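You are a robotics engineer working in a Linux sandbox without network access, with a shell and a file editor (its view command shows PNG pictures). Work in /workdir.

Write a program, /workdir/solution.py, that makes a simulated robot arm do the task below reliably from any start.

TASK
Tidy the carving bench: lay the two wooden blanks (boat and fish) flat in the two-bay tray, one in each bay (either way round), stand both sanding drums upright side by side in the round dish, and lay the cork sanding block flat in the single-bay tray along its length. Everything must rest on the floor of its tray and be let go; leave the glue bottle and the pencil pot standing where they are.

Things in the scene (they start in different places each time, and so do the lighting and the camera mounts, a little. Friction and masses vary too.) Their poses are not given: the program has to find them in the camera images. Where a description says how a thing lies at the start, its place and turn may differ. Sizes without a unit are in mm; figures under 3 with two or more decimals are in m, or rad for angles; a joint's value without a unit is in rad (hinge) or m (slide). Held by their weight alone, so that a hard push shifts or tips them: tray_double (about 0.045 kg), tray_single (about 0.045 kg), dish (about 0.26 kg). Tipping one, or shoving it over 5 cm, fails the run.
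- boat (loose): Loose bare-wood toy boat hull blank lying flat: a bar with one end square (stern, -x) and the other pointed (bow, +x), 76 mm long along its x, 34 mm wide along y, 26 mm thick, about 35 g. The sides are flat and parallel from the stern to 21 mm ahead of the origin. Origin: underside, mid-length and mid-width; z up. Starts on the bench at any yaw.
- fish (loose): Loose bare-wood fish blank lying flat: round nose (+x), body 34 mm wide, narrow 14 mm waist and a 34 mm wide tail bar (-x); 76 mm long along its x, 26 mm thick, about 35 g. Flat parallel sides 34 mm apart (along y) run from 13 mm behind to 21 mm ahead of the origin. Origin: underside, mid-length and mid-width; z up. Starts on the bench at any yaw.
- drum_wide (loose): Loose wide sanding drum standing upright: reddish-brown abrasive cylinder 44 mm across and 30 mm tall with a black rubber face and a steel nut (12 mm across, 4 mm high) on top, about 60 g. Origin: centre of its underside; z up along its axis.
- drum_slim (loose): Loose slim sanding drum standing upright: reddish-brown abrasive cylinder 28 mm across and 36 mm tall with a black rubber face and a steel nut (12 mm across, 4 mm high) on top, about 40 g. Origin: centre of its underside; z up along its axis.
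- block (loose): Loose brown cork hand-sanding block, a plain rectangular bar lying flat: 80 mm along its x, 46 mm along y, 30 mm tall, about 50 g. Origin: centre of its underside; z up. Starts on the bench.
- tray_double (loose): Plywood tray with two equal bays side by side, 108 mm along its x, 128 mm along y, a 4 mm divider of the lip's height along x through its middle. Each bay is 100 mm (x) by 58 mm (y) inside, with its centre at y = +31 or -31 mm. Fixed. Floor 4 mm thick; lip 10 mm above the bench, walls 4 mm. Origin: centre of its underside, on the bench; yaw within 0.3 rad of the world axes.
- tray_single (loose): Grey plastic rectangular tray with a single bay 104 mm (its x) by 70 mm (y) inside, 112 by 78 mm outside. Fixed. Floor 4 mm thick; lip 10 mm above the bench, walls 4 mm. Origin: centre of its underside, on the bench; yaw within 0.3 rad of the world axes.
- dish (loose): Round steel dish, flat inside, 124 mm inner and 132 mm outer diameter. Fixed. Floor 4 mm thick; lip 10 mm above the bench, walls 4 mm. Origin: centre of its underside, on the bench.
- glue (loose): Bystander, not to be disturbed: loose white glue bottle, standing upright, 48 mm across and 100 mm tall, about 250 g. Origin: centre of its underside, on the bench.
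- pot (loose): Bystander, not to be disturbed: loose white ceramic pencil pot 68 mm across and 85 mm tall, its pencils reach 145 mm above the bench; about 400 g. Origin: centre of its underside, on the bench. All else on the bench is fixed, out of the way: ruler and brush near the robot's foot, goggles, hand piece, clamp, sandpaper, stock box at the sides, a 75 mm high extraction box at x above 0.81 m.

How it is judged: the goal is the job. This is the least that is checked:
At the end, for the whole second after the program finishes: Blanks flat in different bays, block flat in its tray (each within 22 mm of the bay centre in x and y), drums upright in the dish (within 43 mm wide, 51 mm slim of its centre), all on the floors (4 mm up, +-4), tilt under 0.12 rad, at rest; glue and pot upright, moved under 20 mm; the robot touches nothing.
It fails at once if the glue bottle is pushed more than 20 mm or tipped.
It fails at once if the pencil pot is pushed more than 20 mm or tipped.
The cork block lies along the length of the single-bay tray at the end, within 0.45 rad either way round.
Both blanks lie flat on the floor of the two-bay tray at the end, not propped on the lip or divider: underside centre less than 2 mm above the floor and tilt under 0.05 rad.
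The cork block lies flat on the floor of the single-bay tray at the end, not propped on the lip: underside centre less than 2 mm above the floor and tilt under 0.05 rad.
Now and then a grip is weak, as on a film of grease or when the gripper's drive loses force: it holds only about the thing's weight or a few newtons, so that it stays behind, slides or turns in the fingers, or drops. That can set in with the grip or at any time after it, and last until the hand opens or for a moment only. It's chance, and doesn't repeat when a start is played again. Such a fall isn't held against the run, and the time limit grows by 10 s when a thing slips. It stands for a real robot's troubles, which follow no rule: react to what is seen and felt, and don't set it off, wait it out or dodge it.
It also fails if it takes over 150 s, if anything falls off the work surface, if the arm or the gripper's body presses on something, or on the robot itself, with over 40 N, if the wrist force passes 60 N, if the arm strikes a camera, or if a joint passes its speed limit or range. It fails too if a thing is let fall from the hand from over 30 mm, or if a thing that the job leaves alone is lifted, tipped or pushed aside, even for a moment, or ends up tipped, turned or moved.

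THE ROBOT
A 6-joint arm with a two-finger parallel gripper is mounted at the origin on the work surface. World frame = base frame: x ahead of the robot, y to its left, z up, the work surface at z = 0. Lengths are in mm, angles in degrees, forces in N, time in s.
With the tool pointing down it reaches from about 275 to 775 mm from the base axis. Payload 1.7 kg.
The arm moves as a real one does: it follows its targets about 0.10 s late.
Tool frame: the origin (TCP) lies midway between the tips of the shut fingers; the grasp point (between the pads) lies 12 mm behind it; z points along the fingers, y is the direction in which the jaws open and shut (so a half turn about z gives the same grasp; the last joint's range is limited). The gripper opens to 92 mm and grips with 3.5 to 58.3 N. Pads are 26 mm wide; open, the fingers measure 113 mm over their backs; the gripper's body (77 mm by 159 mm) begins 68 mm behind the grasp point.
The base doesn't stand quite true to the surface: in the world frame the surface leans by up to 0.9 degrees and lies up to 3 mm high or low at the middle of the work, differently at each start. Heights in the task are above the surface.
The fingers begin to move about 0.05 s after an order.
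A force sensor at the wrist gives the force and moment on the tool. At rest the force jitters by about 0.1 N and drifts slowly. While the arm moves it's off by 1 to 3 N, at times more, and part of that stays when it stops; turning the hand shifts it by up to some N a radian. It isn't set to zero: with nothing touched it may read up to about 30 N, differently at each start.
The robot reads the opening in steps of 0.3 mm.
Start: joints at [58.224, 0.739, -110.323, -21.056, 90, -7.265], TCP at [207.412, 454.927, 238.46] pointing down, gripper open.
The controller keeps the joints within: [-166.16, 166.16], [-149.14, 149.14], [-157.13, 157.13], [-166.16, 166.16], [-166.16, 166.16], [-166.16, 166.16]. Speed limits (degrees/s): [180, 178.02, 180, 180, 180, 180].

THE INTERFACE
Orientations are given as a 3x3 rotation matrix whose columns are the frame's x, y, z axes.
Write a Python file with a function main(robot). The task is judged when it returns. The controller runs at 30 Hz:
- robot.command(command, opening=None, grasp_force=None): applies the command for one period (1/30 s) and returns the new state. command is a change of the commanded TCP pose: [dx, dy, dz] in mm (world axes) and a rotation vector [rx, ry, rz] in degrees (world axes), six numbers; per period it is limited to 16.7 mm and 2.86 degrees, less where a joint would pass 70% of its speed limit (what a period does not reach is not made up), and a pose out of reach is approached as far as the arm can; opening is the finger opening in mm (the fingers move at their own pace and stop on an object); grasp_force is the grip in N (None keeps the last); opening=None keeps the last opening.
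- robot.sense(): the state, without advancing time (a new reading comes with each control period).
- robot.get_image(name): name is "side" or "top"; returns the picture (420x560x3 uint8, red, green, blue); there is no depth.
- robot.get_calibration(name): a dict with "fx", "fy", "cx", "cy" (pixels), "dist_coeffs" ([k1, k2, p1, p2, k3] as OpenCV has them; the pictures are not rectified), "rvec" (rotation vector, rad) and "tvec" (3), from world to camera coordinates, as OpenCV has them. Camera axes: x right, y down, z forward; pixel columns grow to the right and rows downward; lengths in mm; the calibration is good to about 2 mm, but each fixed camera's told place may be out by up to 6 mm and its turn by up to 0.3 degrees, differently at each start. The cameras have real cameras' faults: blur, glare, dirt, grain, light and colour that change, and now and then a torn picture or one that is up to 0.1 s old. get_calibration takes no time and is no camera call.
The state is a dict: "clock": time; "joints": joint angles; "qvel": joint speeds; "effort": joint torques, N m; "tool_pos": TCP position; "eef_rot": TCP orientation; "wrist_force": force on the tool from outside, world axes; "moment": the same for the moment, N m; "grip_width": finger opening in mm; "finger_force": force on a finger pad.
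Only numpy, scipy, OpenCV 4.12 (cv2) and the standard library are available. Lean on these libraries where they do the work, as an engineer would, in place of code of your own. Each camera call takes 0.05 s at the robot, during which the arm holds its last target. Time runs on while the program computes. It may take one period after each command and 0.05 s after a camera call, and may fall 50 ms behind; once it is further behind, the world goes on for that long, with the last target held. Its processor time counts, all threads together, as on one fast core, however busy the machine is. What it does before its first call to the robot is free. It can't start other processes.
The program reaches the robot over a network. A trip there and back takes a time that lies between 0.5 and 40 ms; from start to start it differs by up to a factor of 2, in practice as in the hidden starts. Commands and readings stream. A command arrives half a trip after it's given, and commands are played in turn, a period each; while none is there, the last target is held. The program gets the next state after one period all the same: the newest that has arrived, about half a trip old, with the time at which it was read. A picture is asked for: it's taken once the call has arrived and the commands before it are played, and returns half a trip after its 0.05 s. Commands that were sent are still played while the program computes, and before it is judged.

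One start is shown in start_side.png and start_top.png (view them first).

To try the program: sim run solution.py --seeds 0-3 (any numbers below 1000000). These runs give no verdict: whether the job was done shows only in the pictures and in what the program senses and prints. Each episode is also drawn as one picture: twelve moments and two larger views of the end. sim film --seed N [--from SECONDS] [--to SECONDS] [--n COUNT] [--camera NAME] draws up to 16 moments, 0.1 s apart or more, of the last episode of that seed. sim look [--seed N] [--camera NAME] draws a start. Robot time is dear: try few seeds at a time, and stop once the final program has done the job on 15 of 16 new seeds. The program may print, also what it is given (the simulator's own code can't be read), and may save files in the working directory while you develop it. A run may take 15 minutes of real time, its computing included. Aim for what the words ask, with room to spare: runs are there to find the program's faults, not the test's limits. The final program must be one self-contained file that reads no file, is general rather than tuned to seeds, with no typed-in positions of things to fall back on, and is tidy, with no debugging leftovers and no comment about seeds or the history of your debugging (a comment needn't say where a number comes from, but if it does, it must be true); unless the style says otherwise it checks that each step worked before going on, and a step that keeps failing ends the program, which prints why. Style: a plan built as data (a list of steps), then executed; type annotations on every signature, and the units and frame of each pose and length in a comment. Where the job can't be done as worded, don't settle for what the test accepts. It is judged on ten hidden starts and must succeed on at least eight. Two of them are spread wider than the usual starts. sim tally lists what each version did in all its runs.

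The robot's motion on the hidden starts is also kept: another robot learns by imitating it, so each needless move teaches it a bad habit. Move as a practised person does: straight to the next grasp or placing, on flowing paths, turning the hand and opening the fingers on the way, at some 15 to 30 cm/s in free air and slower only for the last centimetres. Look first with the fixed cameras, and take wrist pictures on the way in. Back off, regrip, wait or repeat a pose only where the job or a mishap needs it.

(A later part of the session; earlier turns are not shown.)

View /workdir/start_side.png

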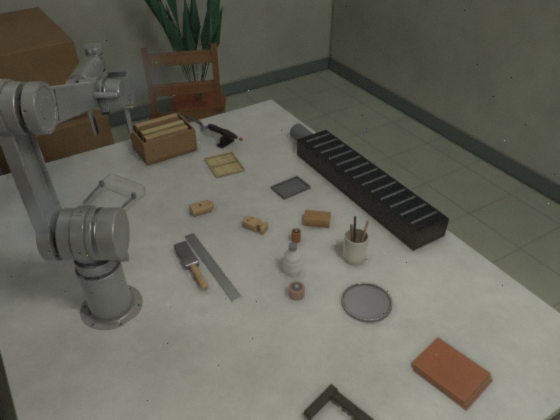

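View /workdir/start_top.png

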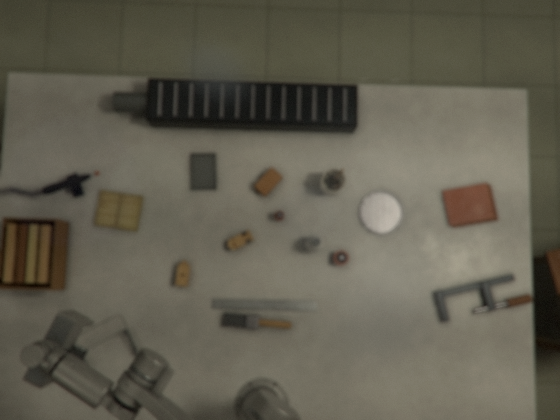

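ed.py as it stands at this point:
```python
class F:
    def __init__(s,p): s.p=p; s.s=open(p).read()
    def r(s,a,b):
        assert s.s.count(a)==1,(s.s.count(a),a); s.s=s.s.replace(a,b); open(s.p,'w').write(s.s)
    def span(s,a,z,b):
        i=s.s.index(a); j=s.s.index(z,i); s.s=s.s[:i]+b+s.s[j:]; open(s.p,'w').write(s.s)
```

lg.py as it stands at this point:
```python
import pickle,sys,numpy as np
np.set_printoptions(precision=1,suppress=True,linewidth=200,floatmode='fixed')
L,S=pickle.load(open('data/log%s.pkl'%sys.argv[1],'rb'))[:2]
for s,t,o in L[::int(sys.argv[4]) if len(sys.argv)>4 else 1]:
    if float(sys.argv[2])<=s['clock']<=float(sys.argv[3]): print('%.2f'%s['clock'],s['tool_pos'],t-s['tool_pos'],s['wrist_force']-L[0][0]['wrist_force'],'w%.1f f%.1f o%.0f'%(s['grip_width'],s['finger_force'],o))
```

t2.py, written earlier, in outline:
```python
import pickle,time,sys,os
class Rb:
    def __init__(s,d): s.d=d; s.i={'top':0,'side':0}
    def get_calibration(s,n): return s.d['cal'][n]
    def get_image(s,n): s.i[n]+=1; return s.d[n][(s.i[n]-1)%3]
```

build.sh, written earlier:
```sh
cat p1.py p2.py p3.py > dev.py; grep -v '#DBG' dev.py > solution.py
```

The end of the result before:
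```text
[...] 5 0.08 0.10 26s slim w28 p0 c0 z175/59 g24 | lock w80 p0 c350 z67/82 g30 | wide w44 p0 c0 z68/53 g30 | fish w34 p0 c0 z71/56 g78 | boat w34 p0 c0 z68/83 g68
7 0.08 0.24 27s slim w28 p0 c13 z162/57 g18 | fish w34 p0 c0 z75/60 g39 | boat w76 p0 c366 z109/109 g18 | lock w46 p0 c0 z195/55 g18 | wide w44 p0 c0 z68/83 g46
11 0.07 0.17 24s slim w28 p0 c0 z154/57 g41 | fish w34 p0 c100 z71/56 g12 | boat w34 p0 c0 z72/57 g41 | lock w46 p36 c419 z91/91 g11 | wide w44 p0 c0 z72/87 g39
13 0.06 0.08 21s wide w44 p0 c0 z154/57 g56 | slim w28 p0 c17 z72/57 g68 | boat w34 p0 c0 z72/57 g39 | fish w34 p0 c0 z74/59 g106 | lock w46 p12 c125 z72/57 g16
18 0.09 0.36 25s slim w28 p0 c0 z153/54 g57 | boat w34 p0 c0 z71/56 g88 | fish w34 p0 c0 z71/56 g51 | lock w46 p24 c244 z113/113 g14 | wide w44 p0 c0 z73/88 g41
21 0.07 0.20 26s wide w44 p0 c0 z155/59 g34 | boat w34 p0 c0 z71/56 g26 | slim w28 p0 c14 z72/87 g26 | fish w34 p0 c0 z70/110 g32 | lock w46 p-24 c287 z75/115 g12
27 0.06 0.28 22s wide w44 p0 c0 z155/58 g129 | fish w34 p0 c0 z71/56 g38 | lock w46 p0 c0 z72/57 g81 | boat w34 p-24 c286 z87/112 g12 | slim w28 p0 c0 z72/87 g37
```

```bash
cd /workdir; python3 - <<'E'
from ed import F
f=F('p2.py')
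f.r('''        return [Candidate(last.spot, last.rot, 0.3), *(c for c in found if c.score > least)]''','''        found = [c for c in found if c.score > least]
        if allowed[np.linalg.norm(MAP_XY - last.spot, axis=2) < 10].any():
            found.append(Candidate(last.spot, last.rot, 0.3))  # wood on wood changes little
        return found''')
f.r("- max(discord(station.sightings) - 5, 0) / 4","- shown * max(discord(station.sightings) - 5, 0) / 4")
f.r("            score = (likeness(station","            shown = min(s.visible for s in station.sightings.values())\n            score = (likeness(station")
f.r("        best, best_score = None, 3.0\n","        best, best_score = None, 3.0\n        SHOTS.append((name, [], {n:(p.pos,p.rot) for n,p in self.survey.scene().items()}, None, self.shadow, {n:p.astype('u1') for n,p in self.pictures.items()}, None)) #DBG\n")
E
cat > flt.py <<'E'
import sys
c=[]
for l in sys.stdin:
    l=l.rstrip()
    if ' cand ' in l: c.append(l); continue
    for k in sorted(c,key=lambda l:-float(l.split()[-1]))[:2]: print(k)
    c=[]
    if not any(w in l for w in sys.argv[1:]): print(l[:240])
E
sh build.sh; cat dev.py inject.py > droptest.py; sim run droptest.py --seeds 3,12 | python3 flt.py confirm ' grip ' ' seen {'
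```

```text
seed 3: ran (42.87 s, 4.17 s of it while the program computed)
  peaks (forces smoothed over 0.04 s; joint_speed as a share of its limit): {'wrist_N': 9.78, 'joint_speed': 0.55}
  printed:
    0.0 pick drum_wide [ 432.42 -121.36   11.96    1.05   -0.  ] 44.0
    6.4   place Outcome.DROPPED [-55.7  64.5  41.8] 2.259 0.0
    drum_wide: it slipped out of the fingers; looking again
       cand drum_wide [0. 0. 1.] [ 496. -204.] 0.84 [(0.98, 0.96), (0.94, 0.61)] 7.27
       cand drum_wide [ 0.  0. -1.] [ 496. -204.] 0.84 [(0.93, 0.93), (0.6, 0.6)] 6.44
    7.8 pick drum_wide [ 497.52 -200.95   12.63    1.05   -0.  ] 44.0
    12.0   place Outcome.TOUCHED [ 0.4 -0.4 -0.2] 43.422999999999995 18.015408217906952
    12.1 pick drum_slim [ 337.17 -292.99   12.37    1.05   -0.  ] 28.0
    15.5   place Outcome.DROPPED [-139.6  -12.6   40. ] 0.502 0.0
    drum_slim: it slipped out of the fingers; looking again
       cand drum_slim [ 0.9 -0.5  0. ] [ 388. -348.] 0.85 [(0.91, 0.91), (0.98, 0.97)] 7.99
       cand drum_slim [-0. -0. -1.] [ 388. -348.] 0.68 [(0.83, 0.83), (0.66, 0.66)] 4.98
    16.9 pick drum_slim [ 394.05 -344.51   15.33   -0.54    0.99] 28.0
    21.2   place Outcome.DROPPED [-231.9   17.6   24. ] 1.004 0.0
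    drum_slim: it slipped out of the fingers; looking again
       cand drum_slim [ 0.8 -0.6  0. ] [ 388. -344.] 0.78 [(0.95, 0.95), (0.94, 0.92)] 7.82
       cand drum_slim [0. 0. 1.] [ 388. -344.] 0.62 [(0.92, 0.9), (0.7, 0.69)] 5.76
    23.1 pick drum_slim [ 393.92 -341.9    14.89   -0.6     0.99] 28.0
    29.7   place Outcome.TOUCHED [ 0.8 -0.3 -0.8] 27.107999999999997 17.530336696654558
    drum_slim: it had to be turned over; looking again
       cand drum_slim [-0. -0. -1.] [ 628. -364.] 0.58 [(0.98, 0.98), (0.93, 0.93)] 8.44
       cand drum_slim [0. 0. 1.] [ 628. -364.] 0.58 [(0.98, 0.97), (0.94, 0.9)] 7.87
    31.4 pick drum_slim [ 6.2803e+02 -3.5899e+02  2.5950e+01  1.5700e+00 -5.8000e-01] 28.0
    34.4   place Outcome.TOUCHED [4.3 6.1 7.2] 27.358999999999998 17.99334173432726
    drum_slim: it touched down early; looking again
       cand drum_slim [-0. -0. -1.] [ 628. -364.] 0.6 [(0.98, 0.98), (0.94, 0.94)] 8.62
       cand drum_slim [0. 0. 1.] [ 628. -364.] 0.6 [(0.98, 0.97), (0.94, 0.9)] 7.91
    36.0 pick drum_slim [ 6.2690e+02 -3.5936e+02  2.6540e+01  1.5700e+00 -5.8000e-01] 28.0
    38.8   place Outcome.TOUCHED [3.5 6.  6.9] 27.358999999999998 17.979405485093594
    drum_slim: it touched down early; looking again
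       cand drum_slim [-0. -0. -1.] [ 628. -364.] 0.59 [(0.98, 0.98), (0.94, 0.94)] 8.61
       cand drum_slim [0. 0. 1.] [ 628. -364.] 0.59 [(0.98, 0.96), (0.94, 0.9)] 7.67
    Stopped: drum_slim is not in place after 5 attempts.
    log 4523
seed 12: stopped at 18.90 s: the force at the wrist passed 60 N (18.9 s, 2.42 s of it while the program computed)
  peaks (forces smoothed over 0.04 s; joint_speed as a share of its limit): {'wrist_N': 71.52, 'joint_speed': 0.54}
  printed:
    0.0 pick drum_wide [503.85 198.5    9.9    1.05  -0.  ] 44.0
    5.6   place Outcome.DROPPED [-2.9 81.2 35.8] 2.259 0.0
    drum_wide: it slipped out of the fingers; looking again
       cand drum_wide [0. 0. 1.] [480.  92.] 0.84 [(0.97, 0.94), (0.97, 0.92)] 8.48
       cand drum_wide [ 0.  0. -1.] [480.  92.] 0.84 [(0.88, 0.88), (0.88, 0.88)] 7.18
    7.1 pick drum_wide [481.63  90.38  10.97   1.57  -0.  ] 44.0
    11.2   place Outcome.TOUCHED [ 1.1 -0.5 -0.5] 43.674 17.999510765075684
    11.3 pick drum_slim [ 426.73 -159.28   13.4     2.09   -0.  ] 28.0
    14.3   place Outcome.DROPPED [ 0.  -2.9 29.6] 0.502 0.0
    drum_slim: it slipped out of the fingers; looking again
       cand drum_slim [0.7 0.7 0. ] [544. -88.] 0.61 [(0.98, 0.97), (0.95, 0.95)] 8.61
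       cand drum_slim [-0. -0. -1.] [540. -88.] 0.45 [(0.85, 0.85), (0.84, 0.84)] 4.9
    15.8 pick drum_slim [541.29 -84.59  20.29   0.74   0.79] 28.0
seed 3 drawn, picture: /workdir/pics/film_39_3.png
seed 12 drawn, picture: /workdir/pics/film_39_12.png
2 run
```

```bash
cd /workdir; sim film --seed 12 --from 14 --to 18.9 --n 12; ls -la data/log15217.pkl; python3 lg.py 15217 18.3 19; python3 - <<'E'
import pickle,cv2,numpy as np
from dev import *
from t2 import Rb
R=[]
for seed,log in((3,4523),(12,15217)):
  try: S=pickle.load(open('data/log%d.pkl'%log,'rb'))[1]
  except: continue
  cams={c:read_camera(Rb(pickle.load(open('data/s%d.pkl'%seed,'rb'))),c) for c in BLUR}
  S=[r for r in S if r[3] is None]
  for r,p in zip(S,[(496,-204),(388,-348),(388,-344),(628,-364),(628,-364),(628,-364)] if seed==3 else [(480,92),(544,-88)]):
    o=[]
    for c in BLUR:
        x,y=cams[c].project(np.array([*p,15.]))[0].astype(int);o.append(cv2.resize(r[5][c][y-22:y+22,x-22:x+22],(240,240),interpolation=cv2.INTER_CUBIC))
    R.append(np.vstack(o))
cv2.imwrite('v.png',(np.hstack(R)[...,::-1]*1.5).clip(0,255))
E
```

View /workdir/v.png

```text
picture: /workdir/pics/part_1_12.png
ls: cannot access 'data/log15217.pkl': No such file or directory
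Traceback (most recent call last):
  File "/workdir/lg.py", line 3, in <module>
    L,S=pickle.load(open('data/log%s.pkl'%sys.argv[1],'rb'))[:2]
                    ~~~~^^^^^^^^^^^^^^^^^^^^^^^^^^^^^^^^^^^
FileNotFoundError: [Errno 2] No such file or directory: 'data/log15217.pkl'
[ WARN:0@1.143] global loadsave.cpp:1063 imwrite_ Unsupported depth image for selected encoder is fallbacked to CV_8U.
```

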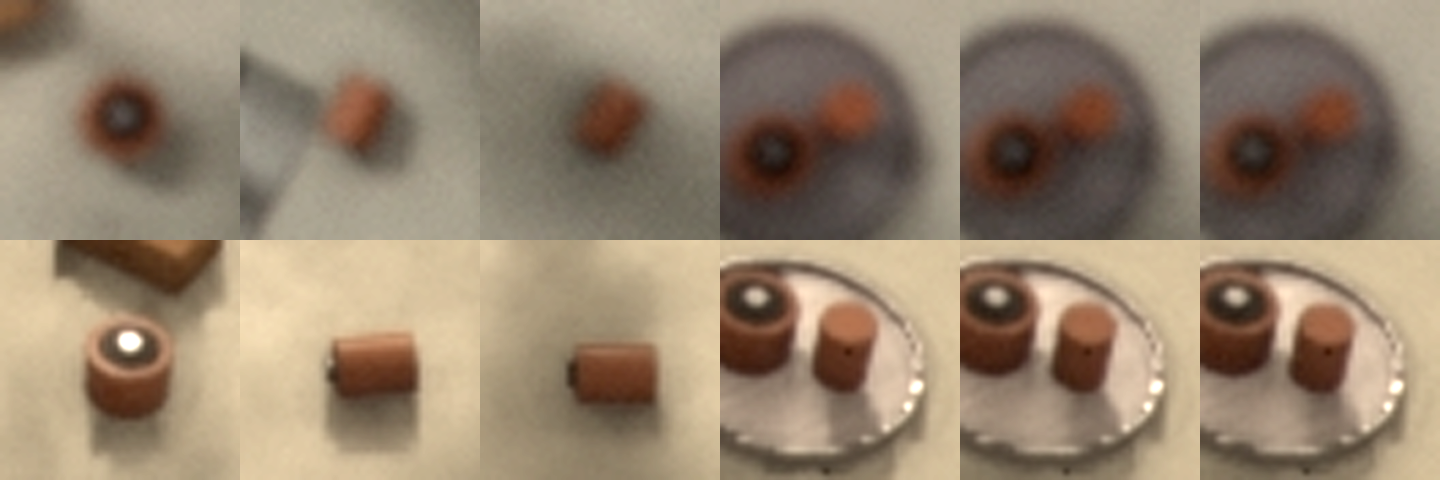

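View /workdir/pics/part_1_12.png

View /workdir/pics/film_39_12.png

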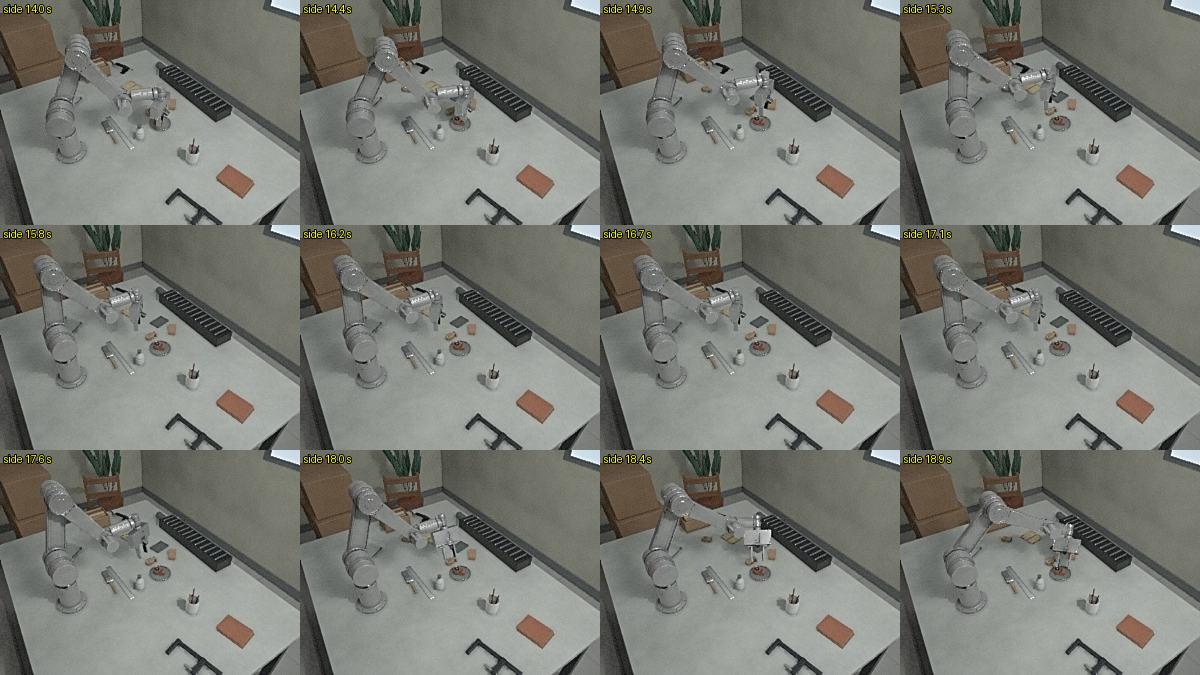

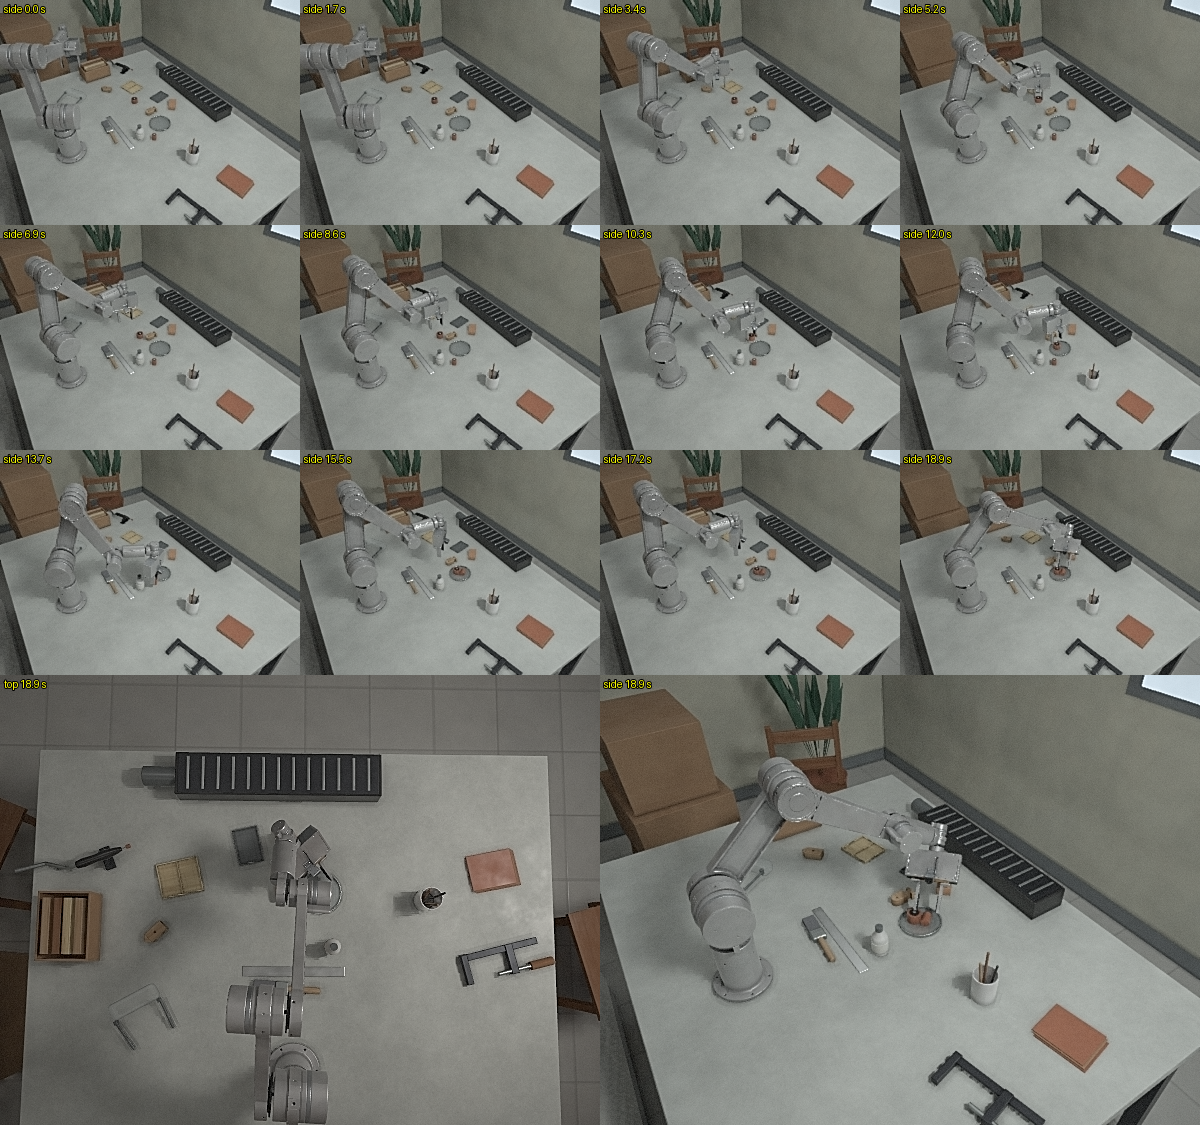

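```bash
cd /workdir; python3 - <<'E'
import pickle,cv2,numpy as np
from dev import *
from t2 import Rb
R=[]
for seed,log in((0,13662),(4,4431),(7,9149),(11,6681),(16,9184),(3,4523000)):
    L,S=pickle.load(open('data/log%d.pkl'%log,'rb'));s=L[-1][0];H=Pose(s['tool_pos'],s['eef_rot']);o=[]
    for c in ('side','top'):
        cam=read_camera(Rb(pickle.load(open('data/s%d.pkl'%seed,'rb'))),c)
        x,y=cam.project(H.apply([0,0,-100.]))[0].astype(int);x=min(max(x,65),495);y=max(y,65)
        im=cv2.resize(S[-1][5][c][y-65:y+65,x-65:x+65],None,fx=5,fy=5,interpolation=cv2.INTER_CUBIC)
        P=lambda p:((cam.project(p)-[x-65,y-65]+.5)*5).astype('i4')
        for z in(-80,-170): cv2.polylines(im,[P(H.apply(np.insert(rectangle(77,159),2,z,axis=1)))],True,(0,0,255))
        for sg in(1,-1): cv2.polylines(im,[P(H.apply(np.insert(rectangle(26,10.5)+[0,sg*(s['grip_width']/2+5)],2,0,axis=1)))],True,(255,0,0))
        cv2.polylines(im,[P(kinematics(hand_row(H)[None])[1][0])],False,(0,255,0))
        o.append(im)
    R.append(o)
cv2.imwrite('v.png',np.vstack([np.hstack([R[i][0] for i in(0,1,2)]),np.hstack([R[i][0] for i in(3,4,5)]),np.hstack([R[i][1] for i in(1,2,4)])])[...,::-1])
E
```

View /workdir/v.png

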